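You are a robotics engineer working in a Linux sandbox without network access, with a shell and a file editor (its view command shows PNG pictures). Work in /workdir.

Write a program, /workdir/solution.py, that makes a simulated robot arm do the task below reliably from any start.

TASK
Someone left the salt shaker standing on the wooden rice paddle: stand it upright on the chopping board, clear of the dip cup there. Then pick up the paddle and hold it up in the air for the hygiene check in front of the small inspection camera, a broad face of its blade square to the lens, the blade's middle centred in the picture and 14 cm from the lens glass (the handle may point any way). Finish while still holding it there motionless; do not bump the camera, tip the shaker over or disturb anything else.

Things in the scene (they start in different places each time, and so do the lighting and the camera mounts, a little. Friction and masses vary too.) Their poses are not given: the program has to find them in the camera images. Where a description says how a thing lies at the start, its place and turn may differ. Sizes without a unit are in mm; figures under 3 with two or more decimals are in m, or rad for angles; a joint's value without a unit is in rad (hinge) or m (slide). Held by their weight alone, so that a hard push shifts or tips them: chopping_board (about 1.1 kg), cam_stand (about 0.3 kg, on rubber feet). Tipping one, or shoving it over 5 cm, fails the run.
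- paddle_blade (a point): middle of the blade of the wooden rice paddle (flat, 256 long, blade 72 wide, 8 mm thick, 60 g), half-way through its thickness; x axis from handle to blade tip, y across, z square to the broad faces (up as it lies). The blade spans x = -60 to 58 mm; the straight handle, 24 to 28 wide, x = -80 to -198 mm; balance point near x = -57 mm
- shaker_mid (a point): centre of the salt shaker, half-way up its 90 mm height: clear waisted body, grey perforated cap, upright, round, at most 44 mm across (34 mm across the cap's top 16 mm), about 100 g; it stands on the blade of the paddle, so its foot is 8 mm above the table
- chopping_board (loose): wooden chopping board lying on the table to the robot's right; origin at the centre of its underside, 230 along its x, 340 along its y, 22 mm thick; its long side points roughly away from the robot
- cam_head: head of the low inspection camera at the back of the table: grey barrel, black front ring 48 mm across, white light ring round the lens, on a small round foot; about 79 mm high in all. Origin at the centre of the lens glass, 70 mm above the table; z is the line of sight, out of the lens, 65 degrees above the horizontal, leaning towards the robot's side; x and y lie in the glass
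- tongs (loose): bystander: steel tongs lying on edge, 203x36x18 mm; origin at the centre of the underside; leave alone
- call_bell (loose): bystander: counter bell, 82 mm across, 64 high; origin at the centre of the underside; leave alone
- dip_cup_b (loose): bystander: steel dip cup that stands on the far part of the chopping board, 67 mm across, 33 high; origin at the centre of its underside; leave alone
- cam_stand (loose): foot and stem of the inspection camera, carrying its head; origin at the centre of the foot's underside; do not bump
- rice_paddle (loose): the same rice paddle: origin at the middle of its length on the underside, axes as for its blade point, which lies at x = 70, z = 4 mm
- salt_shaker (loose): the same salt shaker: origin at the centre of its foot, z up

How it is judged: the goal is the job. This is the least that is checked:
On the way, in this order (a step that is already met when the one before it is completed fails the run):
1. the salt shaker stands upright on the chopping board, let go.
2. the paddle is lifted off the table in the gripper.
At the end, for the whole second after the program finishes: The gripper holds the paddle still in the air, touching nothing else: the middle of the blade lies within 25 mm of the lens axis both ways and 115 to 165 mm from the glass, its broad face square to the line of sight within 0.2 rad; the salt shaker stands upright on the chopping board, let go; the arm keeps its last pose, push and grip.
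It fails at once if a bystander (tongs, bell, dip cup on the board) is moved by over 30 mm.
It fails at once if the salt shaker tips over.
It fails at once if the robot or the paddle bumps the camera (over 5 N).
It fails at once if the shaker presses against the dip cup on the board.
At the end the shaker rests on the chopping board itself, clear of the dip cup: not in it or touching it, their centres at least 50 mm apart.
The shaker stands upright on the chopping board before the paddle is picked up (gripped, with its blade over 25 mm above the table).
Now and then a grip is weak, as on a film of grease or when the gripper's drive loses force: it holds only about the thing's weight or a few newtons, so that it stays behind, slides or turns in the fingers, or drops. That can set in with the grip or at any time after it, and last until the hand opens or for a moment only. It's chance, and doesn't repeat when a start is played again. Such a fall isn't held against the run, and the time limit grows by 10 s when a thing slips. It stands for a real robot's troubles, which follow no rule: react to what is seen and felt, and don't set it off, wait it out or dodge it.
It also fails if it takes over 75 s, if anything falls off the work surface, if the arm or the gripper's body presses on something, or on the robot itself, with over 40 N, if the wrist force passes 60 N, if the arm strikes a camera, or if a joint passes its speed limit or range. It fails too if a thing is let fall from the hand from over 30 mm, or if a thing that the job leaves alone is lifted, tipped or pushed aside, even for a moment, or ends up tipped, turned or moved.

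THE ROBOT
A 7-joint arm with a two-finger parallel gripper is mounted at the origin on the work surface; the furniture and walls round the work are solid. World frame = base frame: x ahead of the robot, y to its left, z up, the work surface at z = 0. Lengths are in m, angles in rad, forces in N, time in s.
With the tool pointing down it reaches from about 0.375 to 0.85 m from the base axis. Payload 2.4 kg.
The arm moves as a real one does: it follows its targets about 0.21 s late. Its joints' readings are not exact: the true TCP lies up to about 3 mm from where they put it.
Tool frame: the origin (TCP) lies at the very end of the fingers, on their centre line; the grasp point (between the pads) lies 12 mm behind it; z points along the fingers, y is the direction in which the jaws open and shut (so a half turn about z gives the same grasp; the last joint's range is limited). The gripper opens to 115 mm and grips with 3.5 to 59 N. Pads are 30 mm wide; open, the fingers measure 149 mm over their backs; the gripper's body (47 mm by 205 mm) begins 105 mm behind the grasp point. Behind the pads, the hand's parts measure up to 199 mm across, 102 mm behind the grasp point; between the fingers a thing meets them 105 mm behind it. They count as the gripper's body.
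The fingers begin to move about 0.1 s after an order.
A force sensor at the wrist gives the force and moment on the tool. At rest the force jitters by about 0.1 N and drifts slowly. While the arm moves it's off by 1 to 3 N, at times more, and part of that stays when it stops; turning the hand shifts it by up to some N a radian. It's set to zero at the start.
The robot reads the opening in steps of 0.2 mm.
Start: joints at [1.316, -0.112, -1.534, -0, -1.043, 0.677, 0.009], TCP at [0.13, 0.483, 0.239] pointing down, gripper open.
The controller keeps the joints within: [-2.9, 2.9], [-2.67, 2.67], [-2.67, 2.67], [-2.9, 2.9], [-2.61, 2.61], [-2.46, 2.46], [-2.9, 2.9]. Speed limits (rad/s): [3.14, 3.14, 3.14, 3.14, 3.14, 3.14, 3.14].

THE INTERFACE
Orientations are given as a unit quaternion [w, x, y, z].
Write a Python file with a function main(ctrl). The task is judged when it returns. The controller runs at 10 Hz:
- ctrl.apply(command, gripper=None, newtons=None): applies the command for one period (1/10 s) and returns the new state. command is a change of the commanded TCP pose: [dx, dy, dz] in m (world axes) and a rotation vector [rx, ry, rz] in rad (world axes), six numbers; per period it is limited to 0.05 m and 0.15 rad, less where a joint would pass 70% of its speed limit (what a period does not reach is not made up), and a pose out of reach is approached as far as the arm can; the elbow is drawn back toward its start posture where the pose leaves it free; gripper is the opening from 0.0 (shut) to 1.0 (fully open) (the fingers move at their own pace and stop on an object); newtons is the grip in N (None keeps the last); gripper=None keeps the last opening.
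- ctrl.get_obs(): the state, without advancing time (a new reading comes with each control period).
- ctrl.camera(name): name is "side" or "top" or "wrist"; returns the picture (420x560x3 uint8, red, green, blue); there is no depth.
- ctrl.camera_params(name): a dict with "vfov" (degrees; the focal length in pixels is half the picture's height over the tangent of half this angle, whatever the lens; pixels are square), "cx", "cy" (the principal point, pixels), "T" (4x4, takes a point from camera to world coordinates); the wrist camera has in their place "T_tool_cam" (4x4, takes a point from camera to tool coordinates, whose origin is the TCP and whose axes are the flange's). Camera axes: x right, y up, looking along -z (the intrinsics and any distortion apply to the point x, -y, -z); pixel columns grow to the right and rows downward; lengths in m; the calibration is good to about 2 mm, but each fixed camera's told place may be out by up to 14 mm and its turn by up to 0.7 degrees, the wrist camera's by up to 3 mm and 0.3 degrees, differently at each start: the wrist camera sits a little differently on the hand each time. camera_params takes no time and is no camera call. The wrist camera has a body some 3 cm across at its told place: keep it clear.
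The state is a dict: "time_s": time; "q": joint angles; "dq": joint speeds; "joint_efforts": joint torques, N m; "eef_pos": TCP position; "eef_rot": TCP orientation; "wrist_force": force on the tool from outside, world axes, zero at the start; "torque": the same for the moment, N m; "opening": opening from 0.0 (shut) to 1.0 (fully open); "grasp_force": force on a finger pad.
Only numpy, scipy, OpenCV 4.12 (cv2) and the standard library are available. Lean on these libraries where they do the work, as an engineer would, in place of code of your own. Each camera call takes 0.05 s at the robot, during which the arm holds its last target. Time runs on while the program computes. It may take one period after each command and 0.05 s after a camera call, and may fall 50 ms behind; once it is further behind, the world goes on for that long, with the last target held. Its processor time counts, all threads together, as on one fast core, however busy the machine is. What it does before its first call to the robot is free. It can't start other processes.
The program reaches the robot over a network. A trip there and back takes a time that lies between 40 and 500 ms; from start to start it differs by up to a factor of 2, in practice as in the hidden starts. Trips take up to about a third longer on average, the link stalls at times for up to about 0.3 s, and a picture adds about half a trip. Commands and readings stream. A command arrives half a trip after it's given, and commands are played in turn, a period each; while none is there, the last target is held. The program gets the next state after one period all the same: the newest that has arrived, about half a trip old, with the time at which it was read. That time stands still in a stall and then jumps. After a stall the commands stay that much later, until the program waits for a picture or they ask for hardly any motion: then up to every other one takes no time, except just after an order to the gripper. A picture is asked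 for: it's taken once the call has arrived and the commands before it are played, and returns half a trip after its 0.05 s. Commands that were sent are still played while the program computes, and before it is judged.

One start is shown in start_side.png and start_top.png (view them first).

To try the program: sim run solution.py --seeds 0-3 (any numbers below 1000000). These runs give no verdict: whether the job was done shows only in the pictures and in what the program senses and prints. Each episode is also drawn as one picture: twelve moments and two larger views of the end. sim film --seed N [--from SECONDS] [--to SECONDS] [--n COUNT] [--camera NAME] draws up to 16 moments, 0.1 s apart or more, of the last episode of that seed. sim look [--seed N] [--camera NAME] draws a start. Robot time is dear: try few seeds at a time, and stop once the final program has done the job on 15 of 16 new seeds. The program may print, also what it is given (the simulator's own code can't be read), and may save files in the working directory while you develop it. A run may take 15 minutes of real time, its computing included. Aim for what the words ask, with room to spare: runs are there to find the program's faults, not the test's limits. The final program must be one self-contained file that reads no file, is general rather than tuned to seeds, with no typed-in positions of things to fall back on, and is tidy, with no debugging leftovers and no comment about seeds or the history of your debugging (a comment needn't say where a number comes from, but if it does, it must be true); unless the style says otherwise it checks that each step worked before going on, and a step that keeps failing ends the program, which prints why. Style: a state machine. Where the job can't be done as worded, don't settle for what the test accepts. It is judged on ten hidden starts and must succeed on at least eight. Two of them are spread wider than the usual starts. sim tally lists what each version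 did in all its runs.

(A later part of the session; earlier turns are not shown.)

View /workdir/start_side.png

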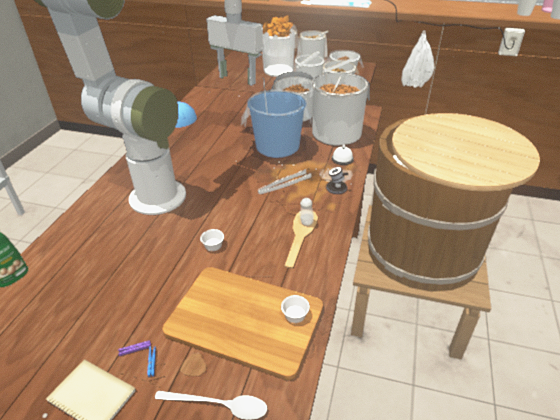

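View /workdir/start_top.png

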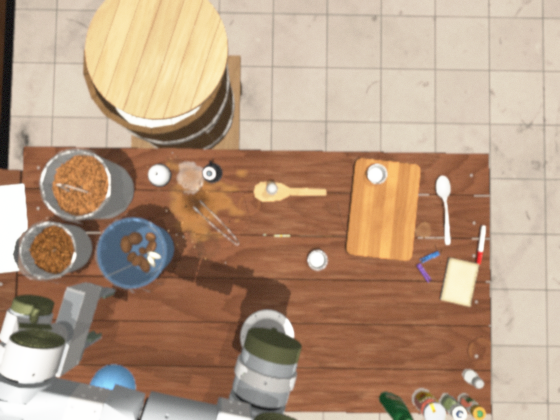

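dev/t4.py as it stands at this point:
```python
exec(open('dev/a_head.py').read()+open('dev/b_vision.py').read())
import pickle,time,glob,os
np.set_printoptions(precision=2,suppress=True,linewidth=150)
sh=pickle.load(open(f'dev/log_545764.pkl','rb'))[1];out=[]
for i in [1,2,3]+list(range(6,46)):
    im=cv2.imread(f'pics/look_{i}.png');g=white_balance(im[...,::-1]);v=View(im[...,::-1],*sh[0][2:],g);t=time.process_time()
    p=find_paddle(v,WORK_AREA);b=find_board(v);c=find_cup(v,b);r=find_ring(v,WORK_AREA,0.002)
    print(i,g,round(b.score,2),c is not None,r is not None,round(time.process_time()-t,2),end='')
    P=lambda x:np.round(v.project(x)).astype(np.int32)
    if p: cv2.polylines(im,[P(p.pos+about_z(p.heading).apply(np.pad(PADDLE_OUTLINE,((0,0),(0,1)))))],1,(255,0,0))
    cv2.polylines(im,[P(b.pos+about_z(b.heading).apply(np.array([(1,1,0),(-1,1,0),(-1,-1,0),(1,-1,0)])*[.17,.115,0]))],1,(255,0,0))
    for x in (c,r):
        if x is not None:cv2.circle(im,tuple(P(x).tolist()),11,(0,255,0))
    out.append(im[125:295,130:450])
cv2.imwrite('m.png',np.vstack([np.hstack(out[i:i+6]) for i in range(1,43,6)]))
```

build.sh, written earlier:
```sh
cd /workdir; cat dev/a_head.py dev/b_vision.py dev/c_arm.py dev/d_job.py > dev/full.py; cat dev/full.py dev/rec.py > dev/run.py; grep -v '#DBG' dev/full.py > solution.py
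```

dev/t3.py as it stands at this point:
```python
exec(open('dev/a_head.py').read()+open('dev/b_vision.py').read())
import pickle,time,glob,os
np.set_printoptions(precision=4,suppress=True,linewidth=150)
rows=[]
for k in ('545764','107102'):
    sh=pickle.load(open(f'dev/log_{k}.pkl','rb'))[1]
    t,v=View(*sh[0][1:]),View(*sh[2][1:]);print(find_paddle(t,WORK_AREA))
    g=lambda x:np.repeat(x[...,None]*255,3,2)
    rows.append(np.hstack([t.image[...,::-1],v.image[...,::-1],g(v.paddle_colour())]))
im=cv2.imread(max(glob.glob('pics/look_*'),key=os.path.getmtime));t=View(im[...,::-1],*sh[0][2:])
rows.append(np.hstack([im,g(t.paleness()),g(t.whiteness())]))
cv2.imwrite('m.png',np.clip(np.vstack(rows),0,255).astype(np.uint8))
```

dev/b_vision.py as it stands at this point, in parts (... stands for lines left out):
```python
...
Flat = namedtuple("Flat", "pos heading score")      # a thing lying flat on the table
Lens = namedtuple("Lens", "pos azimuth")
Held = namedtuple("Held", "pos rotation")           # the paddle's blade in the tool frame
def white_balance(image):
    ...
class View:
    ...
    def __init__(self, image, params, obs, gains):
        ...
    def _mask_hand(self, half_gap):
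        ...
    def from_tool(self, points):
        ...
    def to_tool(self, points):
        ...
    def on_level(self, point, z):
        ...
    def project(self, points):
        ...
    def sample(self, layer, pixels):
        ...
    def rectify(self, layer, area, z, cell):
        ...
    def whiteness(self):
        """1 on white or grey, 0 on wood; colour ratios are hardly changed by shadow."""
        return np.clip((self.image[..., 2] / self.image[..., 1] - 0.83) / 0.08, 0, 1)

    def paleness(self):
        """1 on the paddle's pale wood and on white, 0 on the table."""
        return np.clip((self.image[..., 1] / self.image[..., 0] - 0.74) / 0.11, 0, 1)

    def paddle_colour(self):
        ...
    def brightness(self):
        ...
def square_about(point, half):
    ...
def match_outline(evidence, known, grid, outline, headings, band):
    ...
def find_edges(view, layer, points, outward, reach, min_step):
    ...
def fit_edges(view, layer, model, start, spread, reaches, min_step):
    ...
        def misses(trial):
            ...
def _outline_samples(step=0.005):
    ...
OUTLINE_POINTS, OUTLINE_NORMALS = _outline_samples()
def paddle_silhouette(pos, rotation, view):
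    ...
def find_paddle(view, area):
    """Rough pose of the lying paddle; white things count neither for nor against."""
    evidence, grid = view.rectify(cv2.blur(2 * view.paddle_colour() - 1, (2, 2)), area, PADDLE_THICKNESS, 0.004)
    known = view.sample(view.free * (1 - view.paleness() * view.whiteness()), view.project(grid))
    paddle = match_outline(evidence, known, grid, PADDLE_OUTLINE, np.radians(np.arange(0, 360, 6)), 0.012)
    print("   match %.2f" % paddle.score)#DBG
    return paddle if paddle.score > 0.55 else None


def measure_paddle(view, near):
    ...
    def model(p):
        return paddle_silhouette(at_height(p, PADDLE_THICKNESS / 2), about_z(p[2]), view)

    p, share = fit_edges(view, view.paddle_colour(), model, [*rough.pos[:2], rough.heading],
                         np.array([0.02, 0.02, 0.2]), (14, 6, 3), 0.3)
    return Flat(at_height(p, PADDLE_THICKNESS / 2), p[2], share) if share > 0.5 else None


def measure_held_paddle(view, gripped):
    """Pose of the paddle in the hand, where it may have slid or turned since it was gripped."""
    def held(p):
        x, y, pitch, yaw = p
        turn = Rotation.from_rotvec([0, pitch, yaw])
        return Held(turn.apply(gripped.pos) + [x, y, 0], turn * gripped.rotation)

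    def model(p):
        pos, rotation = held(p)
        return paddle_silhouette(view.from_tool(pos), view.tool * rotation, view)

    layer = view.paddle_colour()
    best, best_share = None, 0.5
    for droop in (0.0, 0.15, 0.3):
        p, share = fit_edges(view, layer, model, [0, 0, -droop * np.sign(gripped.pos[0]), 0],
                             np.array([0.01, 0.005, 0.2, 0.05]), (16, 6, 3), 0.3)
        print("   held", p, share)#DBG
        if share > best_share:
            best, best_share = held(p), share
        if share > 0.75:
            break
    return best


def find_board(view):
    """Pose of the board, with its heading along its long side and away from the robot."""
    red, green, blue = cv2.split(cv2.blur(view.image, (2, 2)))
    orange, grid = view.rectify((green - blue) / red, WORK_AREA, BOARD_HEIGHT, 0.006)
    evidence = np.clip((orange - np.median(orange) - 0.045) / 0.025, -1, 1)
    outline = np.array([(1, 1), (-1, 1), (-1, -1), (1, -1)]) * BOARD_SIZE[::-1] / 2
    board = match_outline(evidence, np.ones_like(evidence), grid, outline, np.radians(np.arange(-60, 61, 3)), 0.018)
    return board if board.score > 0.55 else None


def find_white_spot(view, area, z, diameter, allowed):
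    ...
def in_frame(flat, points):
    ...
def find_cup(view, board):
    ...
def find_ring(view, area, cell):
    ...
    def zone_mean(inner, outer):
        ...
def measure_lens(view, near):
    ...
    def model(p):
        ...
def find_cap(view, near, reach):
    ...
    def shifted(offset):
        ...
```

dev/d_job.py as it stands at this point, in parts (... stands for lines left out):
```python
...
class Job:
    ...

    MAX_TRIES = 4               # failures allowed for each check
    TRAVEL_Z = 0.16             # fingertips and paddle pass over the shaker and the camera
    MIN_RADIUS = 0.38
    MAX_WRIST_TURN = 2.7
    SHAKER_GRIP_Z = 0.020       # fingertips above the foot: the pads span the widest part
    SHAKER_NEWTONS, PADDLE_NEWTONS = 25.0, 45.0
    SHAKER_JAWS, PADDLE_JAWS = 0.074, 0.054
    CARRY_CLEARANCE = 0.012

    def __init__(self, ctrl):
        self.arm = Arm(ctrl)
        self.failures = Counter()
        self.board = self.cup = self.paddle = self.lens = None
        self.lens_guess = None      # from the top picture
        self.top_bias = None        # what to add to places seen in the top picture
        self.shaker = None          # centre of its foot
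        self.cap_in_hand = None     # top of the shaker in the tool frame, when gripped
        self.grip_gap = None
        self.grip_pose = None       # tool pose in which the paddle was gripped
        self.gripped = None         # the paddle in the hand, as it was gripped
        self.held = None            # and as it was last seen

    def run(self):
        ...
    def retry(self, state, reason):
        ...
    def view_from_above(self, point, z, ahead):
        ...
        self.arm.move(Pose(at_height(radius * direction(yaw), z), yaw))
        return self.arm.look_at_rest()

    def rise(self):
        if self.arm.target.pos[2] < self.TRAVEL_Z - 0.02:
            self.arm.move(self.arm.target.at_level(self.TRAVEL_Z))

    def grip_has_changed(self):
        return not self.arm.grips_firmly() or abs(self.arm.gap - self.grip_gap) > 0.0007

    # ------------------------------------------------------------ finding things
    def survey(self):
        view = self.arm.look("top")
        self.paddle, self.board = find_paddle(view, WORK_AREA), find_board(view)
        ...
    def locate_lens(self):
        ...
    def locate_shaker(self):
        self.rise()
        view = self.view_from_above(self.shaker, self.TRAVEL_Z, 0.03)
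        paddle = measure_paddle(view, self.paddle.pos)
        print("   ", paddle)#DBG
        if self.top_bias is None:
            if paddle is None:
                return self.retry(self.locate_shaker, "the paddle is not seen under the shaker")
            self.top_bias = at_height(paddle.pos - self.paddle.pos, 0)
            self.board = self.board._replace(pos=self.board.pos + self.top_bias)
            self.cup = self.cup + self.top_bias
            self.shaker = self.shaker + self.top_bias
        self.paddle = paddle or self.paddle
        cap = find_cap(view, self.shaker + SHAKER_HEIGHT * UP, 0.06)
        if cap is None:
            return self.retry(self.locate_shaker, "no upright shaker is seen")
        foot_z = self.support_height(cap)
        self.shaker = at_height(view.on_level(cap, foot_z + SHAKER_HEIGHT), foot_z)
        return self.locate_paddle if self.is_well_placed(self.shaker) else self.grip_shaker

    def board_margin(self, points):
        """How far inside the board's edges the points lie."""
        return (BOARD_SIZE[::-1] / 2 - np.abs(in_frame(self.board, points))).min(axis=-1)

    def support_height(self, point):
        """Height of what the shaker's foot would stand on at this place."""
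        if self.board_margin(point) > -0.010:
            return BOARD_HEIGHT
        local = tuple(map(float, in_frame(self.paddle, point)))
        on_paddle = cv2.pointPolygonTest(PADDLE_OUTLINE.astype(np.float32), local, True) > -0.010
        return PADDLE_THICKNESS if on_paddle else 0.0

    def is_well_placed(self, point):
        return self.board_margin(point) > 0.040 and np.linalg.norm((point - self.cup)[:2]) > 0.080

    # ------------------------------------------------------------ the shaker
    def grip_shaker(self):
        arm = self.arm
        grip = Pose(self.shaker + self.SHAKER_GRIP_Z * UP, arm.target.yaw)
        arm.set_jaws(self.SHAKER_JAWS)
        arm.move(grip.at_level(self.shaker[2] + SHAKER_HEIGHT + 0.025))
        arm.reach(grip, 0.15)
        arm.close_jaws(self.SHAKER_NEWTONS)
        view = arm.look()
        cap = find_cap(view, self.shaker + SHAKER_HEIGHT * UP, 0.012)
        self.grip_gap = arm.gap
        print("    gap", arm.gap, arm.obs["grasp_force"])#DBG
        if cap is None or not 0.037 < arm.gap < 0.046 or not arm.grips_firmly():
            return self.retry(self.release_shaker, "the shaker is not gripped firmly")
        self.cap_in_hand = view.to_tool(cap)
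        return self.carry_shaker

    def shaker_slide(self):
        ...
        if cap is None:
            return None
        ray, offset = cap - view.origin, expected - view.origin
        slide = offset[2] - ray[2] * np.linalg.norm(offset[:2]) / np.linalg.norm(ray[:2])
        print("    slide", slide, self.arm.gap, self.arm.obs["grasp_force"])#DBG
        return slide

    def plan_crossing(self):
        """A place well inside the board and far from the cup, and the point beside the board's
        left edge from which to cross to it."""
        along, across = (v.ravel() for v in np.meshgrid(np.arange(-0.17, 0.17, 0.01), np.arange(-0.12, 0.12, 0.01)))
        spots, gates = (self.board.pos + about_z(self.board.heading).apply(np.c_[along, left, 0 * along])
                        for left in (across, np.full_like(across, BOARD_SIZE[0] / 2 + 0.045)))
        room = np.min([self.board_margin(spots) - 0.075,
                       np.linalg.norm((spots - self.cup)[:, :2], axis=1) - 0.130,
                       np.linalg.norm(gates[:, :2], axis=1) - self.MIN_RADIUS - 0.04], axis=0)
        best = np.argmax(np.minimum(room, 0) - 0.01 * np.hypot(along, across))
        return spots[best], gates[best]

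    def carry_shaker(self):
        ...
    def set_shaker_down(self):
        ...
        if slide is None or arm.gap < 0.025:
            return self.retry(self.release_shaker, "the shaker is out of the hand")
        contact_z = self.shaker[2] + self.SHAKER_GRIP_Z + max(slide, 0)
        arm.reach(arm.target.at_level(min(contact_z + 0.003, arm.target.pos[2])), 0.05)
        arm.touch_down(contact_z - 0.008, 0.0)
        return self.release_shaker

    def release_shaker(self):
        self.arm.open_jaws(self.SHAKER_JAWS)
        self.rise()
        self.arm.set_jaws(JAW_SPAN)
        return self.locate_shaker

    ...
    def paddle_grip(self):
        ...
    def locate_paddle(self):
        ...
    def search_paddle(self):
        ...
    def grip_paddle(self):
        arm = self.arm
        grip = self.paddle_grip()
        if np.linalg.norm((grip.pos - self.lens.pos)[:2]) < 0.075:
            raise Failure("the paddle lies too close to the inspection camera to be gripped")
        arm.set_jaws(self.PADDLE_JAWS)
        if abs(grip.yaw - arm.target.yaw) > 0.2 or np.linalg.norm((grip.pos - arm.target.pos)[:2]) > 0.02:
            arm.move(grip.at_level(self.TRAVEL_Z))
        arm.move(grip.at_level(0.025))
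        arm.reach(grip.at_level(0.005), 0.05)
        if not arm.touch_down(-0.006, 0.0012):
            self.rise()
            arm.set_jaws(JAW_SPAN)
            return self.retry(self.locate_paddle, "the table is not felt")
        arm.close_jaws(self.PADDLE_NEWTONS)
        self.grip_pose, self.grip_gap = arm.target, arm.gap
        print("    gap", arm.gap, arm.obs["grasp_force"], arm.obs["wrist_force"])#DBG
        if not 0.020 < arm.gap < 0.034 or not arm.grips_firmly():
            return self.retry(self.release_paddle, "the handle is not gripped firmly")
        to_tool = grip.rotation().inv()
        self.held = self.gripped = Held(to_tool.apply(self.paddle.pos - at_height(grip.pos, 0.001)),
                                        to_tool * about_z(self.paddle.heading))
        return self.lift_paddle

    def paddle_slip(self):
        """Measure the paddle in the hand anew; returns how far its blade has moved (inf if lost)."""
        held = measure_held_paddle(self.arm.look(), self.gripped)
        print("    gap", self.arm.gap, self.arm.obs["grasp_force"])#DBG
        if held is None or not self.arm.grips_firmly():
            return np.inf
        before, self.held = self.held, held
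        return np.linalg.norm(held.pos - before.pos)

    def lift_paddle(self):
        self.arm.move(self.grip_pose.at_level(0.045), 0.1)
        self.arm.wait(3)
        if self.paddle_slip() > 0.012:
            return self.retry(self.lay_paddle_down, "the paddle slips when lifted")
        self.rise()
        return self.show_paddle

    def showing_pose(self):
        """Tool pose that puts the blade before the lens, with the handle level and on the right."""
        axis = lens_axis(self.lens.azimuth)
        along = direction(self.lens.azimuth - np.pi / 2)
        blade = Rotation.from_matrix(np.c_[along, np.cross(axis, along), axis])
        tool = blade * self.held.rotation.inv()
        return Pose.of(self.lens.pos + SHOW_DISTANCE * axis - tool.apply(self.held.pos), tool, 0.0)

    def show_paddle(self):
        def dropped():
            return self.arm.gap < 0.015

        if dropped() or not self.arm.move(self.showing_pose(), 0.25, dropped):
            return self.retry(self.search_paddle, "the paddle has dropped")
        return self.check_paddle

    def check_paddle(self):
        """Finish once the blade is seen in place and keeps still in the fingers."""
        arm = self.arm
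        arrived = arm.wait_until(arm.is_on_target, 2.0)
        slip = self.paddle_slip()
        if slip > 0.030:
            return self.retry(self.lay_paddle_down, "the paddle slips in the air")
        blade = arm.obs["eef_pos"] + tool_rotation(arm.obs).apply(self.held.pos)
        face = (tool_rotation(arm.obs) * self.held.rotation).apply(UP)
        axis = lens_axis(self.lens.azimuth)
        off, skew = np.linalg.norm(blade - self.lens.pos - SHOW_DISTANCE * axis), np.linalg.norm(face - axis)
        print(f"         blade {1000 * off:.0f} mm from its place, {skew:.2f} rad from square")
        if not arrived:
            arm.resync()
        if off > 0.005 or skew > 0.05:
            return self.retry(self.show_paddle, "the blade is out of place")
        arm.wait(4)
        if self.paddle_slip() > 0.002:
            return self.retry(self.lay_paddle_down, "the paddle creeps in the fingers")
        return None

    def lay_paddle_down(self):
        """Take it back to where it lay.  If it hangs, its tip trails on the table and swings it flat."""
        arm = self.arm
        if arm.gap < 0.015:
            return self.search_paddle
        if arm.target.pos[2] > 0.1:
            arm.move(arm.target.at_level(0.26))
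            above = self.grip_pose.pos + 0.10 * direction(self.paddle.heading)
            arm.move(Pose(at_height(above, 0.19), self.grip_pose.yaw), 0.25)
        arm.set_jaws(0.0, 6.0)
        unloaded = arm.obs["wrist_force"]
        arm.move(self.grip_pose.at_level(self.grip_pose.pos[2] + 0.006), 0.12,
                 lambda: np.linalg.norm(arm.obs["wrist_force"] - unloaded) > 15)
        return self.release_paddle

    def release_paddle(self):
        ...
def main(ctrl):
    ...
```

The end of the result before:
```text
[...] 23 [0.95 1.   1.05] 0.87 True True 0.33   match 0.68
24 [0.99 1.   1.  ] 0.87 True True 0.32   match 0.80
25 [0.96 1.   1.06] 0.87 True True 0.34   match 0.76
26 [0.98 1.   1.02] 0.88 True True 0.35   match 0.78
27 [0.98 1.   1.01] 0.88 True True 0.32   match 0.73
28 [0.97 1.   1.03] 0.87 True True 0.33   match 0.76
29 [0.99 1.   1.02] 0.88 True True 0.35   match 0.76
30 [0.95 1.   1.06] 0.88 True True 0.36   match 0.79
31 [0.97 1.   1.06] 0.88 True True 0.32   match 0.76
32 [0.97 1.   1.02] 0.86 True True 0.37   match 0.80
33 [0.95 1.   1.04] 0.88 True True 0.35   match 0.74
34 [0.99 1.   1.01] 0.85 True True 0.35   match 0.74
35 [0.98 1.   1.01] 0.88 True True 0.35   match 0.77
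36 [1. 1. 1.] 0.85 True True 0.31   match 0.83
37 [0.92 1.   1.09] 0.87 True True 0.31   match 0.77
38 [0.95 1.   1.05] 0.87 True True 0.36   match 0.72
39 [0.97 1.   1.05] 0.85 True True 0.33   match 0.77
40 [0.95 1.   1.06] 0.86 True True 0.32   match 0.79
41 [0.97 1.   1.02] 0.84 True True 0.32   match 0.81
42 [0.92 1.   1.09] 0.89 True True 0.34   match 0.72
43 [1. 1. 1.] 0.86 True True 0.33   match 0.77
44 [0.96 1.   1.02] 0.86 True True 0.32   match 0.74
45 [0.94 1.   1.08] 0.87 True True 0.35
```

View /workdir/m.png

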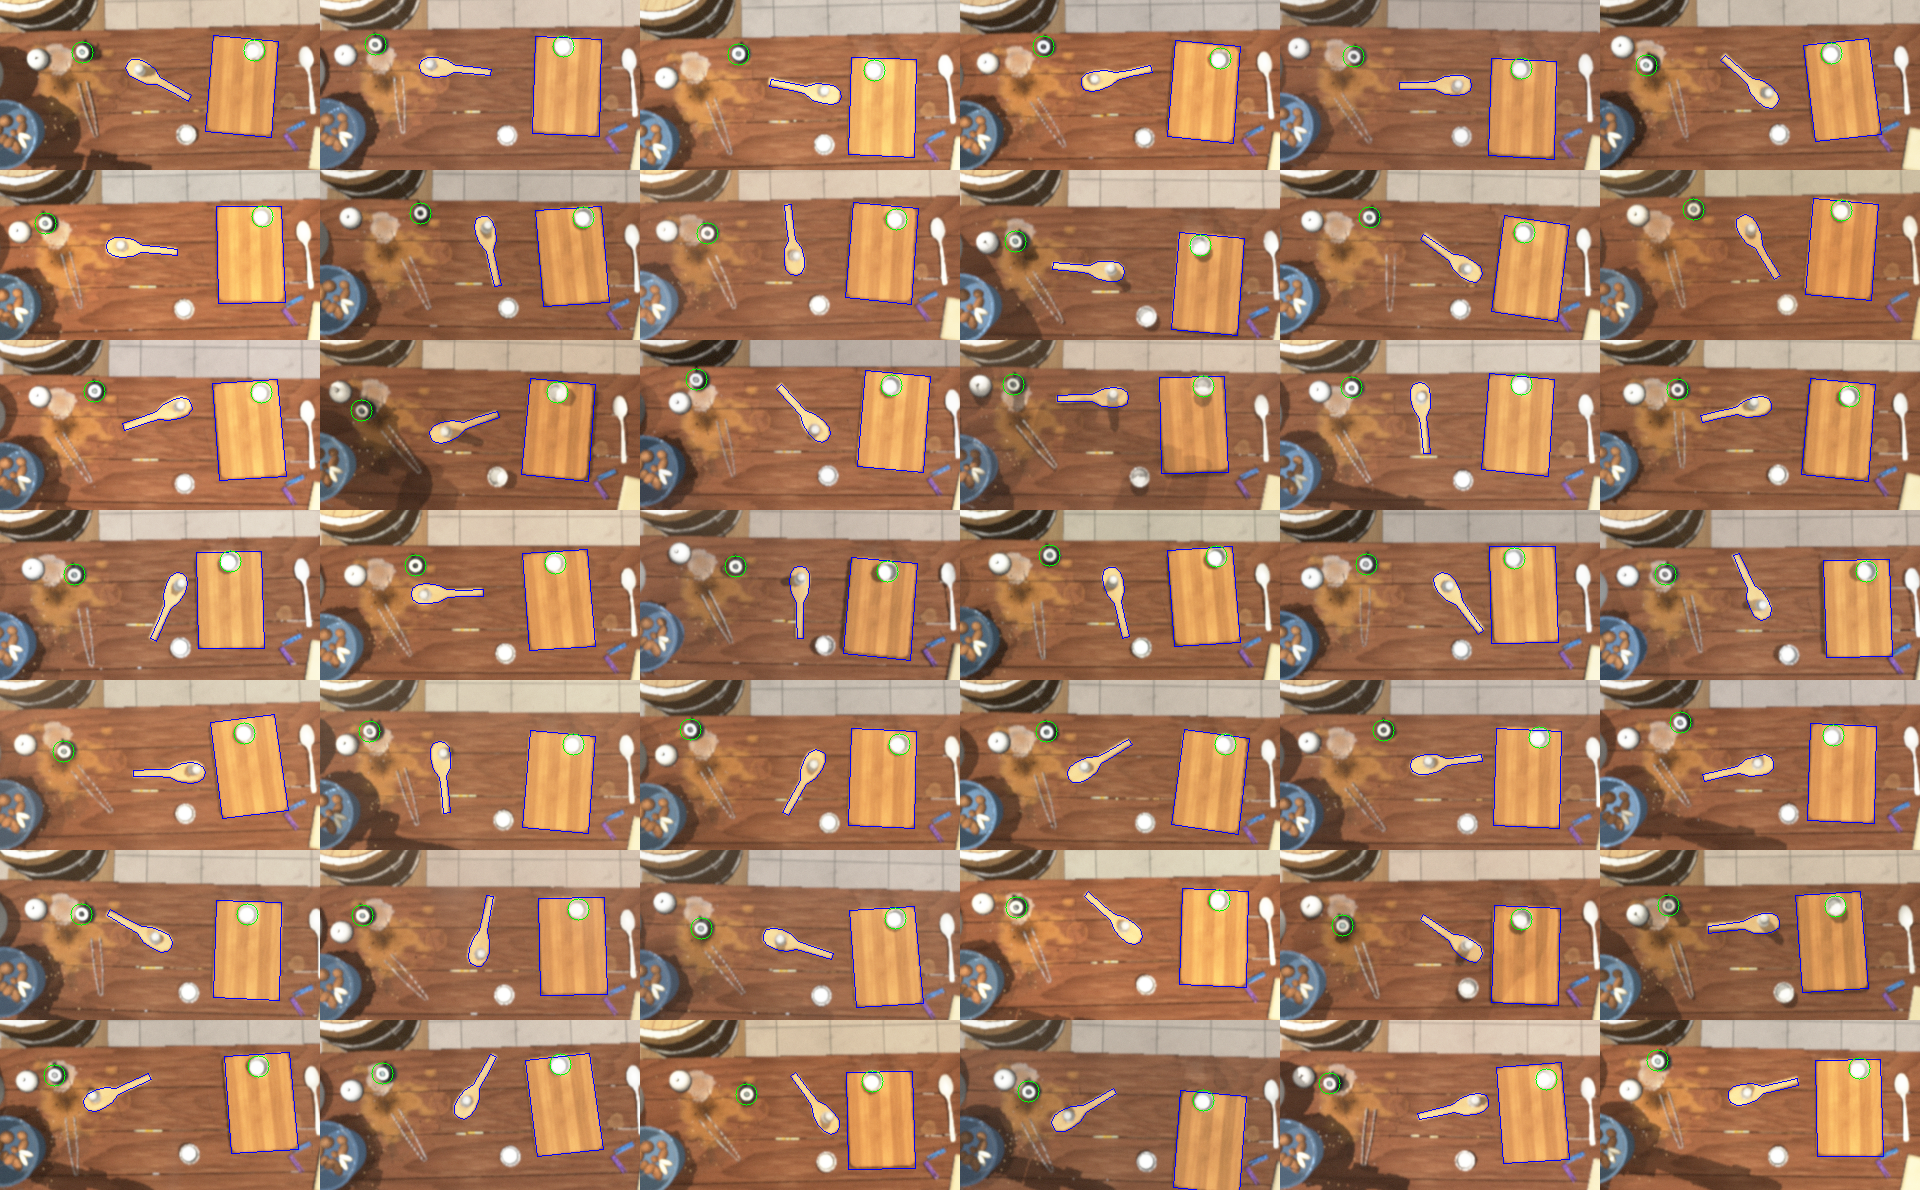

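```bash
cd /workdir; cat > dev/t5.py <<'E'
src=open('dev/a_head.py').read()+open('dev/b_vision.py').read()
exec(src)
import pickle,time,glob,os
np.set_printoptions(precision=3,suppress=True,linewidth=150)
for f in sorted(glob.glob('dev/log_*.pkl')):
    log,sh=pickle.load(open(f,'rb'))
    if len(sh)<3: continue
    g=white_balance(sh[1][1]);t=View(*sh[0][1:],white_balance(sh[0][1]));print('==',f,g)
    pd=find_paddle(t,WORK_AREA);v=View(*sh[2][1:],g);pd=measure_paddle(v,pd.pos);print(pd);find_cap(v,at_height(pd.pos,.098),.06)
    for s in sh[3:]:
        if s[0]!='wrist':continue
        v=View(*s[1:],g)
        if abs(s[3]['opening']*.115-.026)<.002:
            sg=1
            gr=Held(np.array([-.096,0,-.003]),Rotation.from_rotvec([0,np.pi,0]))
            for zs in (1e-5,0.004):
                def model(p):
                    turn=Rotation.from_rotvec([0,p[3],p[4]]);return paddle_silhouette(v.from_tool(turn.apply(gr.pos)+p[:3]),v.tool*turn*gr.rotation,v)
                p,share=fit_edges(v,v.paddle_colour(),model,np.zeros(5),np.array([.01,.005,zs,.2,.05]),(16,6,3),.3);print('   ',p,round(share,2),end='')
            print()
E
python3 dev/t5.py
```

```text
== dev/log_031882.pkl [1.021 1.    0.97 ]
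   match 0.79
   match 0.86
Flat(pos=array([ 0.449, -0.08 ,  0.004]), heading=np.float64(2.3320085242101762), score=np.float64(0.9986859395532195))
   cap [ 0.455 -0.089  0.098] 0.3087203
    [-0.002  0.001  0.     0.004  0.002] 1.0    [-0.002  0.002  0.002 -0.012  0.005] 1.0
    [-0.003  0.001  0.    -0.002  0.003] 0.98    [-0.002  0.002  0.003 -0.03   0.008] 0.99
    [-0.003  0.001  0.    -0.003  0.003] 0.98    [-0.002  0.002  0.003 -0.031  0.008] 0.99
== dev/log_107102.pkl [1.011 1.    0.971]
   match 0.78
   match 0.76
Flat(pos=array([0.522, 0.027, 0.004]), heading=np.float64(0.8623152812166504), score=np.float64(0.9760348583877996))
   cap [0.524 0.027 0.098] 0.26158834
== dev/log_545764.pkl [1.028 1.    0.976]
   match 0.75
   match 0.54
None
Traceback (most recent call last):
  File "/workdir/dev/t5.py", line 9, in <module>
    pd=find_paddle(t,WORK_AREA);v=View(*sh[2][1:],g);pd=measure_paddle(v,pd.pos);print(pd);find_cap(v,at_height(pd.pos,.098),.06)
                                                                                                                ^^^^^^
AttributeError: 'NoneType' object has no attribute 'pos'
```

```bash
cd /workdir; cat > dev/t6.py <<'E'
exec(open('dev/a_head.py').read()+open('dev/b_vision.py').read().replace('> 0.55 else','> 0.3 else').replace('print("   match','#'))
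import pickle,time,glob,os
np.set_printoptions(precision=3,suppress=True,linewidth=190)
for f in sorted(glob.glob('dev/log_*.pkl')):
    log,sh=pickle.load(open(f,'rb'))
    if len(sh)<3 or sh[1][0]!='wrist': continue
    g=white_balance(sh[1][1]);gt=white_balance(sh[0][1]);t=View(*sh[0][1:],gt)
    pd=find_paddle(t,WORK_AREA);v=View(*sh[2][1:],g);pd=measure_paddle(v,pd.pos)
    m=np.zeros((420,560),np.uint8);cv2.fillPoly(m,[v.project(pd.pos+about_z(pd.heading).apply(np.pad(PADDLE_OUTLINE,((0,0),(0,1))))).astype(np.int32)],1)
    ins=(cv2.erode(m,np.ones((7,7)))>0)&(v.free>0);out=(cv2.dilate(m,np.ones((71,71)))>0)&(cv2.dilate(m,np.ones((7,7)))==0)&(v.free>0)
    a=v.image;gr=a[...,1]/a[...,0];bg=a[...,2]/a[...,1];w=ins&(bg>.88);ins&=bg<.88
    print(f[8:14],gt,g,'pad gr',np.percentile(gr[ins],[5,50,95]),'bg',np.percentile(bg[ins],[5,50,90]),'tab',np.percentile(gr[out],[5,50,90]),'w',np.percentile(bg[w],[10,50]))
E
python3 dev/t6.py
```

```text
031882 [0.963 1.    1.057] [1.021 1.    0.97 ] pad gr [0.88  0.937 0.964] bg [0.72  0.773 0.828] tab [0.663 0.685 0.71 ] w [0.911 0.941]
107102 [0.984 1.    1.008] [1.011 1.    0.971] pad gr [0.827 0.962 0.978] bg [0.722 0.796 0.844] tab [0.662 0.683 0.71 ] w [0.929 0.955]
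545764 [0.967 1.    1.041] [1.028 1.    0.976] pad gr [0.801 0.814 0.916] bg [0.711 0.722 0.743] tab [0.65  0.696 0.725] w [0.908 0.914]
663058 [0.977 1.    1.027] [1.013 1.    0.974] pad gr [0.81  0.937 0.961] bg [0.72  0.764 0.8  ] tab [0.662 0.684 0.711] w [0.917 0.94 ]
725040 [1.005 1.    1.004] [1.044 1.    0.955] pad gr [0.8   0.814 0.884] bg [0.709 0.72  0.733] tab [0.665 0.692 0.715] w [0.912 0.918]
730392 [0.957 1.    1.031] [1.027 1.    0.96 ] pad gr [0.786 0.9   0.936] bg [0.71  0.732 0.771] tab [0.658 0.678 0.702] w [0.889 0.895]
773741 [0.976 1.    1.02 ] [1.019 1.    0.968] pad gr [0.81  0.83  0.966] bg [0.714 0.731 0.823] tab [0.663 0.686 0.718] w [0.919 0.926]
896716 [1.   1.   1.01] [1.044 1.    0.954] pad gr [0.802 0.843 0.897] bg [0.695 0.715 0.743] tab [0.663 0.685 0.709] w [0.899 0.926]
```

```bash
cd /workdir; python3 - <<'E'
s=open('dev/b_vision.py').read()
s=s.replace('''        """1 on white or grey, 0 on wood; colour ratios are hardly changed by shadow."""
        return np.clip((self.image[..., 2] / self.image[..., 1] - 0.83) / 0.08, 0, 1)''','''        """1 on white or grey, 0 on wood.  Colour ratios ignore shadow, but highlights wash out."""
        green, blue = self.image[..., 1], self.image[..., 2]
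        limit = 0.775 + 0.08 * np.clip((green - 200) / 50, 0, 1)
        return np.clip((blue / green - limit) / 0.07, 0, 1)''')
s=s.replace("- 0.74) / 0.11","- 0.725) / 0.075").replace("paddle.score > 0.55","paddle.score > 0.5")
open('dev/b_vision.py','w').write(s)
E
sed -i "s/if len(sh)<3: continue/if len(sh)<3 or sh[1][0]!='wrist': continue/" dev/t5.py; python3 dev/t5.py; python3 dev/t4.py | grep -o "match.*" | sort | head -4;python3 dev/t4.py | grep -c "True True"
```

```text
== dev/log_031882.pkl [1.021 1.    0.97 ]
   match 0.78
   match 0.88
Flat(pos=array([ 0.449, -0.08 ,  0.004]), heading=np.float64(2.3319684852172284), score=np.float64(0.9970482125286979))
   cap [ 0.456 -0.089  0.098] 0.310248
    [-0.002  0.001  0.    -0.004  0.005] 0.97    [-0.002  0.001  0.    -0.007  0.006] 0.97
    [-0.003  0.001  0.    -0.011  0.005] 0.98    [-0.002  0.002  0.002 -0.031  0.009] 0.99
    [-0.003  0.001  0.    -0.012  0.005] 0.98    [-0.002  0.002  0.001 -0.025  0.008] 0.99
== dev/log_107102.pkl [1.011 1.    0.971]
   match 0.81
   match 0.81
Flat(pos=array([0.522, 0.027, 0.004]), heading=np.float64(0.8608551159135174), score=np.float64(0.9583333333333334))
   cap [0.524 0.027 0.098] 0.261654
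== dev/log_545764.pkl [1.028 1.    0.976]
   match 0.77
   match 0.79
Flat(pos=array([0.487, 0.105, 0.004]), heading=np.float64(0.972630217514668), score=np.float64(0.8839779005524862))
   cap [0.475 0.099 0.098] 0.4704787
== dev/log_663058.pkl [1.013 1.    0.974]
   match 0.77
   match 0.81
Flat(pos=array([ 0.509, -0.049,  0.004]), heading=np.float64(0.9893473756345316), score=np.float64(0.8888888888888888))
   cap [ 0.507 -0.044  0.098] 0.4288687
    [-0.001  0.004  0.    -0.008  0.009] 1.0    [-0.001  0.004  0.    -0.01   0.009] 1.0
    [-0.002  0.004  0.    -0.015  0.009] 0.97    [-0.002  0.004  0.002 -0.033  0.012] 0.98
    [-0.002  0.004  0.    -0.016  0.009] 0.97    [-0.002  0.004  0.002 -0.037  0.012] 0.95
== dev/log_725040.pkl [1.044 1.    0.955]
   match 0.80
   match 0.87
Flat(pos=array([ 0.512, -0.137,  0.004]), heading=np.float64(5.266454734326648), score=np.float64(1.0))
   cap [ 0.513 -0.13   0.098] 0.46564865
    [ 0.001 -0.001  0.    -0.008  0.003] 1.0    [ 0.001 -0.001  0.001 -0.021  0.005] 0.97
    [ 0.    -0.001  0.    -0.015  0.003] 1.0    [ 0.001 -0.     0.003 -0.041  0.007] 0.98
    [ 0.    -0.001  0.    -0.016  0.003] 1.0    [ 0.001 -0.     0.003 -0.041  0.007] 0.98
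== dev/log_730392.pkl [1.027 1.    0.96 ]
   match 0.80
   match 0.86
Flat(pos=array([ 0.433, -0.06 ,  0.004]), heading=np.float64(2.4155398408656965), score=np.float64(0.9939161063080372))
   cap [ 0.437 -0.062  0.098] 0.41144013
    [-0.003  0.     0.     0.005  0.003] 0.98    [-0.002  0.001  0.002 -0.017  0.007] 1.0
    [-0.002  0.     0.     0.     0.004] 0.91    [-0.002  0.001  0.002 -0.022  0.008] 0.92
    [-0.002  0.     0.    -0.     0.004] 0.93    [-0.002  0.001  0.003 -0.028  0.009] 0.94
== dev/log_773741.pkl [1.019 1.    0.968]
   match 0.79
   match 0.88
Flat(pos=array([ 0.441, -0.113,  0.004]), heading=np.float64(3.902388714258796), score=np.float64(0.9658119658119658))
   cap [ 0.436 -0.119  0.098] 0.43582067
    [-0.002  0.002  0.     0.003  0.015] 1.0    [-0.001  0.002  0.001 -0.009  0.018] 0.98
    [-0.002  0.002  0.    -0.004  0.017] 0.99    [-0.001  0.003  0.003 -0.034  0.022] 0.97
    [-0.002  0.002  0.    -0.004  0.017] 0.99    [-0.001  0.003  0.003 -0.036  0.023] 0.97
== dev/log_896716.pkl [1.044 1.    0.954]
   match 0.74
   match 0.82
Flat(pos=array([ 0.44 , -0.093,  0.004]), heading=np.float64(4.1354217900141395), score=np.float64(0.8974358974358975))
   cap [ 0.436 -0.094  0.098] 0.36642304
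    [-0.002  0.001  0.    -0.004  0.012] 0.99    [-0.002  0.001  0.001 -0.011  0.013] 0.99
    [-0.002  0.001  0.    -0.007  0.014] 0.94    [-0.002  0.001  0.003 -0.036  0.019] 0.94
    [-0.002  0.001  0.    -0.003  0.013] 0.98    [-0.002  0.001  0.002 -0.027  0.017] 0.97
match 0.72
match 0.72
match 0.72
match 0.73
43
```

```bash
cd /workdir; python3 - <<'E'
s=open('dev/d_job.py').read()
def between(a,b,new):
    global s
    i=s.index(a);j=s.index(b,i);s=s[:i]+new+s[j:]
def rep(a,b):
    global s
    assert a in s,a
    s=s.replace(a,b)
rep("0.074, 0.054","0.074, 0.048")
rep("        self.top_bias = None        # what to add to places seen in the top picture\n","        self.map_corrected = False  # whether the top camera's offset has been taken out\n")
rep("        self.grip_gap = None\n","        self.grip_height = None     # of the fingertips above its foot, when gripped\n        self.grip_gap = None\n        self.paddle_fell = False\n")
rep("""    def grip_has_changed(self):
""","""    def hand_is_empty(self):
        return self.arm.gap < 0.004

    def grip_has_changed(self):
""")
between("        paddle = measure_paddle(view, self.paddle.pos)\n        print","        cap = find_cap(view, self.shaker +",'''        paddle = measure_paddle(view, self.paddle.pos) if self.board_margin(self.shaker) < 0 else None
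        print("   ", paddle)#DBG
        if not self.map_corrected:
            if paddle is None:
                self.shaker = self.shaker - 0.03 * direction(self.paddle.heading)
                return self.retry(self.locate_shaker, "the paddle is not seen under the shaker")
            offset = at_height(paddle.pos - self.paddle.pos, 0)
            self.board = self.board._replace(pos=self.board.pos + offset)
            self.cup = self.cup + offset
            self.shaker = at_height(paddle.pos, PADDLE_THICKNESS)
            self.map_corrected = True
        self.paddle = paddle or self.paddle
''')
between("    def support_height","    def is_well_placed",'''    def paddle_margin(self, point):
        """How far inside the paddle's outline a point lies."""
        local = tuple(map(float, in_frame(self.paddle, point)))
        return cv2.pointPolygonTest(PADDLE_OUTLINE.astype(np.float32), local, True)

    def support_height(self, point):
        """Height of what the shaker's foot would stand on at this place."""
        if self.board_margin(point) > -0.010:
            return BOARD_HEIGHT
        return PADDLE_THICKNESS if self.paddle_margin(point) > -0.010 else 0.0

    def level_place_near(self, point, foot_z):
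        """The nearest place, no higher than the foot, where the shaker would not straddle an edge."""
        def is_level(place):
            on_board, on_paddle = self.board_margin(place), self.paddle_margin(place)
            return on_board > 0.030 or (on_board < -0.058 and not -0.028 < on_paddle < 0.012)

        for radius in np.arange(0, 0.1, 0.005):
            for angle in np.radians(np.arange(0, 360, 20)):
                place = point + radius * direction(angle)
                if is_level(place) and self.support_height(place) < foot_z + 0.004:
                    return at_height(place, self.support_height(place))
        raise Failure("there is no level place to set the shaker down")

''')
rep("""        grip = Pose(self.shaker + self.SHAKER_GRIP_Z * UP, arm.target.yaw)
""","""        self.grip_height = max(self.SHAKER_GRIP_Z, BOARD_HEIGHT + 0.005 - self.shaker[2])
        grip = Pose(self.shaker + self.grip_height * UP, arm.target.yaw)
""")
rep("BOARD_SIZE[0] / 2 + 0.045","BOARD_SIZE[0] / 2 + 0.060")
rep("""        self.cap_in_hand = view.to_tool(cap)
        return self.carry_shaker
""","""        self.cap_in_hand = view.to_tool(cap)
        self.route = self.plan_route()
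        return self.carry_shaker
""")
rep("        self.cap_in_hand = None ","        self.route = []             # places over which it is still to be carried\n        self.cap_in_hand = None ")
rep('''    def plan_crossing(self):
        """A place well inside the board and far from the cup, and the point beside the board's
        left edge from which to cross to it."""''','''    def plan_route(self):
        """Straight up, to a gate beside the board's left edge, then across to a spot that is well
        inside the board and far from the cup."""''')
between("        return spots[best], gates[best]","    def release_shaker",'''        if self.board_margin(self.shaker) > 0:
            return [self.shaker, spots[best]]
        return [self.shaker, gates[best], spots[best]]

    def carry_shaker(self):
        """One leg of the route, carried low.  Stops if the grip changes and looks at what it holds."""
        arm = self.arm
        height = BOARD_HEIGHT + self.CARRY_CLEARANCE + self.grip_height
        arrived = arm.move(Pose(at_height(self.route[0], height), arm.target.yaw), 0.12, self.grip_has_changed)
        arm.wait(2)
        self.slide = self.shaker_slide()
        if self.slide is None or abs(self.slide) > 0.004 or not arm.grips_firmly():
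            return self.retry(self.set_shaker_down, "the shaker slips")
        self.grip_gap = arm.gap
        if not arrived:
            return self.retry(self.carry_shaker, "the grip on the shaker falters")
        self.route.pop(0)
        return self.carry_shaker if self.route else self.set_shaker_down

    def set_shaker_down(self):
        """Lower it onto level support until it is felt to stand."""
        arm = self.arm
        if self.hand_is_empty():
            self.shaker = at_height(arm.target.pos, self.support_height(arm.target.pos))
            return self.release_shaker
        slide = self.CARRY_CLEARANCE + BOARD_HEIGHT if self.slide is None else max(self.slide, 0)
        foot_z = max(arm.target.pos[2] - self.grip_height - slide, 0)
        if np.linalg.norm((arm.target.pos - self.shaker)[:2]) > 0.003:
            self.shaker = self.level_place_near(arm.target.pos, foot_z)
        above = Pose(at_height(self.shaker, arm.target.pos[2]), arm.target.yaw)
        if np.linalg.norm(above.pos - arm.target.pos) > 0.003:
            arm.move(above, 0.06)
        contact_z = self.shaker[2] + self.grip_height
        if contact_z + slide + 0.003 < above.pos[2]:
            arm.reach(above.at_level(contact_z + slide + 0.003), 0.05)
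        arm.touch_down(contact_z - 0.006, 0.0)
        return self.release_shaker

''')
rep("        self.grip_height = None ","        self.slide = None           # how far it has slid down in the fingers\n        self.grip_height = None ")
rep("""        self.rise()
        self.arm.set_jaws(JAW_SPAN)
        between""","""        self.paddle_fell = True
        self.rise()
        self.arm.set_jaws(JAW_SPAN)
        between""")
between("        self.held = self.gripped = Held","    def paddle_slip",'''        self.gripped = Held(to_tool.apply(self.paddle.pos - at_height(grip.pos, 0.001)),
                            to_tool * about_z(self.paddle.heading))
        if self.paddle_fell:        # it may be propped up on something
            seen = measure_held_paddle(arm.look(), self.gripped, height_known=False)
            if seen and np.linalg.norm(seen.pos - self.gripped.pos) > 0.007:
                self.gripped = seen
        self.held = self.gripped
        return self.lift_paddle

''')
between("    def paddle_slip","    def showing_pose",'''    def paddle_slip(self):
        """Measure the paddle in the hand anew; returns how far its blade has moved (inf if lost)."""
        view = self.arm.look()
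        held = measure_held_paddle(view, self.gripped) if self.arm.grips_firmly() else None
        print("    gap", self.arm.gap, self.arm.obs["grasp_force"])#DBG
        if held is None or self.hand_is_empty():
            return np.inf
        before, self.held, self.grip_gap = self.held, held, self.arm.gap
        return np.linalg.norm(held.pos - before.pos)

    def lift_paddle(self):
        self.arm.move(self.grip_pose.at_level(0.045), 0.1, self.hand_is_empty)
        self.arm.wait(3)
        if self.paddle_slip() > 0.012:
            return self.retry(self.lay_paddle_down, "the paddle slips when lifted")
        return self.show_paddle

''')
between("    def show_paddle","    def check_paddle",'''    def show_paddle(self):
        arm = self.arm
        clear = arm.target.pos[2] > self.TRAVEL_Z - 0.02 or arm.move(
            arm.target.at_level(self.TRAVEL_Z), 0.25, self.grip_has_changed)
        if clear and arm.move(self.showing_pose(), 0.25, self.grip_has_changed):
            return self.check_paddle
        if self.paddle_slip() > 0.030:
            return self.retry(self.lay_paddle_down, "the paddle slips in the air")
        return self.retry(self.show_paddle, "the grip on the paddle falters")

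''')
rep("self.paddle_slip() > 0.002","self.paddle_slip() > 0.0012")
between("        if arm.gap < 0.015:\n            return self.search_paddle","        arm.set_jaws(0.0, 6.0)",'''        low = arm.target.pos[2] < 0.06
        if not low and not self.hand_is_empty():
            above = self.grip_pose.pos + 0.10 * direction(self.paddle.heading)
            for pose in arm.target.at_level(0.26), Pose(at_height(above, 0.19), self.grip_pose.yaw):
                if not arm.move(pose, 0.25, self.hand_is_empty):
                    break
        if self.hand_is_empty():
            return self.release_paddle if low else self.search_paddle
''')
open('dev/d_job.py','w').write(s)
s=open('dev/b_vision.py').read()
rep("def measure_held_paddle(view, gripped):","def measure_held_paddle(view, gripped, height_known=True):")
rep("x, y, pitch, yaw = p\n        turn = Rotation.from_rotvec([0, pitch, yaw])\n        return Held(turn.apply(gripped.pos) + [x, y, 0],","turn = Rotation.from_rotvec([0, p[3], p[4]])\n        return Held(turn.apply(gripped.pos) + p[:3],")
rep("""        p, share = fit_edges(view, layer, model, [0, 0, -droop * np.sign(gripped.pos[0]), 0],
                             np.array([0.01, 0.005, 0.2, 0.05]), (16, 6, 3), 0.3)""","""        start = [0, 0, 0, -droop * np.sign(gripped.pos[0]), 0]
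        p, share = fit_edges(view, layer, model, start, spread, (16, 6, 3), 0.3)""")
rep("    layer = view.paddle_colour()\n    best, best_share","    layer = view.paddle_colour()\n    spread = np.array([0.01, 0.005, 1e-5 if height_known else 0.01, 0.2, 0.05])\n    best, best_share")
open('dev/b_vision.py','w').write(s)
E
cat > dev/inject.py <<'E'

# development only: disturb the grip to exercise the recovery states
_apply=Rec.apply
def apply(s,cmd,**k):
    d=s.__dict__;o=s.c.get_obs();gap=o['opening']*.115
    mode=d.setdefault('mode',MODES['%06d'%(int(s.c.camera_params('top')['T'][0][3]*1e8)%1000000)])
    p=o['eef_pos'];held=o['grasp_force']>10
    if 'n' not in d and held:
        sh=gap>.036
        if (mode=='shaker_mid' and sh and p[1]<-.15) or (mode=='shaker_edge' and sh and p[1]<-.24) or (mode in('pad_weak','pad_drop') and not sh and p[2]>.15 and p[1]>.09):
            d['n']=0;d['gap']=gap;print('INJECT',mode,o['time_s'],p)
    if 'n' in d:
        d['n']+=1
        if mode=='pad_weak':
            if d['n']==1:k=dict(newtons=3.5)
        elif d['n']==1:k=dict(gripper=(d['gap']+.002)/.115,newtons=3.5)
        elif d['n']==3:k=dict(gripper=0.,newtons=3.5)
    return _apply(s,cmd,**k)
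Rec.apply=apply
MODES={'730392':'shaker_mid','663058':'pad_weak','031882':'pad_drop','107102':'shaker_edge'}
E
sh dev/build.sh; cat dev/run.py dev/inject.py > dev/inj.py; sim run dev/inj.py --seeds 14-16 > out.txt;  sim run dev/inj.py --seeds 21 >> out.txt; grep -vE "Flat\(pos|Lens\(|^ +cap \[|match|ring|slide [0-9.]+e-" out.txt
```

```text
seed 14: ran (18.74 s, 0.47 s of it while the program computed)
  peaks (forces smoothed over 0.04 s; joint_speed as a share of its limit): {'wrist_N': 9.8, 'joint_speed': 0.21}
  printed:
      0.0 s  survey
      0.1 s  locate_lens
      3.0 s  locate_shaker
      5.2 s  grip_shaker
        gap 0.04179569892473118 25.000191014260054
      8.5 s  carry_shaker
      9.6 s  carry_shaker
    INJECT shaker_mid 10.9333 [ 0.4286 -0.1506  0.054 ]
        slide 0.016002291880499148 0.03791948491155046 0.0
             the shaker slips
     11.4 s  set_shaker_down
    Stopped in set_shaker_down: the arm does not reach [ 0.424 -0.194  0.039].
    log 730392 margin [1.58 2.28 0.69 2.9  1.48 1.78 2.59] qend [-0.42 -0.09 -1.91  0.   -0.92  0.39 -0.31]
seed 15: ran (34.25 s, 0.32 s of it while the program computed)
  peaks (forces smoothed over 0.04 s; joint_speed as a share of its limit): {'wrist_N': 9.35, 'joint_speed': 0.35}
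  printed:
      0.0 s  survey
      0.1 s  locate_lens
      3.4 s  locate_shaker
      5.2 s  grip_shaker
        gap 0.04112157474852583 25.000570712271326
      8.7 s  carry_shaker
        slide -2.7755575615628914e-17 0.04112157474852583 25.000487359939143
      9.8 s  carry_shaker
     12.4 s  carry_shaker
        slide 0.00033805637688376355 0.04112157474852583 25.00052436691476
     14.8 s  set_shaker_down
       touch [ 0.424  -0.3911  0.0417] [ 0.4237 -0.3906  0.0401] [-0.0148 -0.6915  1.5826]
     17.4 s  release_shaker
     18.9 s  locate_shaker
        None
     20.6 s  locate_paddle
     23.1 s  grip_paddle
       touch [ 0.4523 -0.1313  0.0014] [ 0.4518 -0.1309 -0.0002] [-0.7832  0.1295  4.6267]
        gap 0.02595378078390565 45.12947573281721 [ 1.5555 -0.9082  1.5199]
     27.7 s  lift_paddle
       held [-0.0012  0.0039  0.     -0.0077  0.0086] 0.9993626513702996
        gap 0.02595378078390565 44.98810349741291
     29.1 s  show_paddle
     31.3 s  check_paddle
       held [-0.0018  0.0039  0.     -0.0159  0.0092] 0.9789869938454797
        gap 0.02595378078390565 44.98993986991081
             blade 1 mm from its place, 0.01 rad from square
       held [-0.0018  0.0039  0.     -0.0156  0.0089] 0.9770992366412213
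        gap 0.02595378078390565 44.99043769786567
    Done: the shaker is on the board and the paddle is held before the camera.
    log 663058 margin [1.58 2.04 0.57 2.64 1.48 1.78 1.64] qend [ 0.3  -0.63 -2.1  -0.26 -1.06  0.26 -0.94]
seed 16: ran (51.45 s, 0.65 s of it while the program computed)
  peaks (forces smoothed over 0.04 s; joint_speed as a share of its limit): {'wrist_N': 12.06, 'joint_speed': 0.36}
  printed:
      0.0 s  survey
      0.1 s  locate_lens
      3.1 s  locate_shaker
      5.6 s  grip_shaker
        gap 0.04145863683662851 24.999817775096744
      9.0 s  carry_shaker
     10.2 s  carry_shaker
     12.6 s  carry_shaker
     15.0 s  set_shaker_down
       touch [ 0.4503 -0.4318  0.0419] [ 0.45   -0.4314  0.0402] [-1.6165  1.1782  1.5556]
     17.6 s  release_shaker
     19.1 s  locate_shaker
        None
     20.8 s  locate_paddle
     24.3 s  grip_paddle
       touch [ 0.5164 -0.1533  0.0015] [ 0.516  -0.1531 -0.0002] [-0.0956  0.5525  2.751 ]
        gap 0.025785249739854316 45.94940848911875 [0.8863 0.8949 6.0624]
     28.9 s  lift_paddle
       held [-0.0023  0.0014  0.     -0.004   0.0043] 0.9615384615384616
        gap 0.025785249739854316 44.98280578269714
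     30.4 s  show_paddle
    INJECT pad_drop 33.0 [0.5272 0.0958 0.1899]
        gap 0.02780762226847034 0.0
             the paddle slips in the air
     33.4 s  lay_paddle_down
     33.9 s  search_paddle
     36.9 s  locate_paddle
     39.6 s  grip_paddle
       touch [0.5113 0.1515 0.0015] [ 0.5109  0.1517 -0.0006] [-1.2113 -0.4628  6.5245]
        gap 0.02595378078390565 45.46849668271818 [2.2494 0.777  4.816 ]
       held [-0.001   0.0016  0.0006 -0.0193 -0.0052] 0.9715370018975332
     44.9 s  lift_paddle
       held [-0.0011  0.0014 -0.     -0.0116 -0.0065] 0.9884918231374924
        gap 0.02595378078390565 44.95562523855767
     46.4 s  show_paddle
     48.4 s  check_paddle
       held [-0.0015  0.0014  0.     -0.0153 -0.0078] 0.9886789595244406
        gap 0.02595378078390565 44.95549566340003
             blade 0 mm from its place, 0.00 rad from square
       held [-0.0015  0.0014  0.     -0.0157 -0.0076] 0.9891096422280725
        gap 0.02595378078390565 44.95578511949134
    Done: the shaker is on the board and the paddle is held before the camera.
    log 031882 margin [1.58 2.22 0.7  2.79 1.47 1.73 0.29] qend [ 0.4  -0.44 -1.97 -0.11 -0.94  0.25 -1.32]
seed 14 drawn, picture: /workdir/pics/film_19_14.png
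seed 15 drawn, picture: /workdir/pics/film_19_15.png
seed 16 drawn, picture: /workdir/pics/film_19_16.png
3 run
seed 21: ran (15.76 s, 0.34 s of it while the program computed)
  peaks (forces smoothed over 0.04 s; joint_speed as a share of its limit): {'wrist_N': 2.47, 'joint_speed': 0.18}
  printed:
      0.0 s  survey
      0.1 s  locate_lens
      2.9 s  locate_shaker
      5.2 s  grip_shaker
        gap 0.0409530437044745 25.000128473038785
      8.6 s  carry_shaker
        slide -1.3877787807814457e-17 0.0409530437044745 24.99986293609254
      9.8 s  carry_shaker
     12.7 s  carry_shaker
    INJECT shaker_edge 13.65 [ 0.4461 -0.2456  0.0536]
        slide 0.025532368770040476 0.0409530437044745 3.458288634035398
             the shaker slips
     14.1 s  set_shaker_down
    Stopped in set_shaker_down: there is no level place to set the shaker down.
    log 107102 margin [1.58 2.46 0.84 2.9  1.56 1.69 2.27] qend [-0.56  0.06 -1.74  0.   -0.88  0.46 -0.63]
seed 21 drawn, picture: /workdir/pics/film_20_21.png
1 run
```

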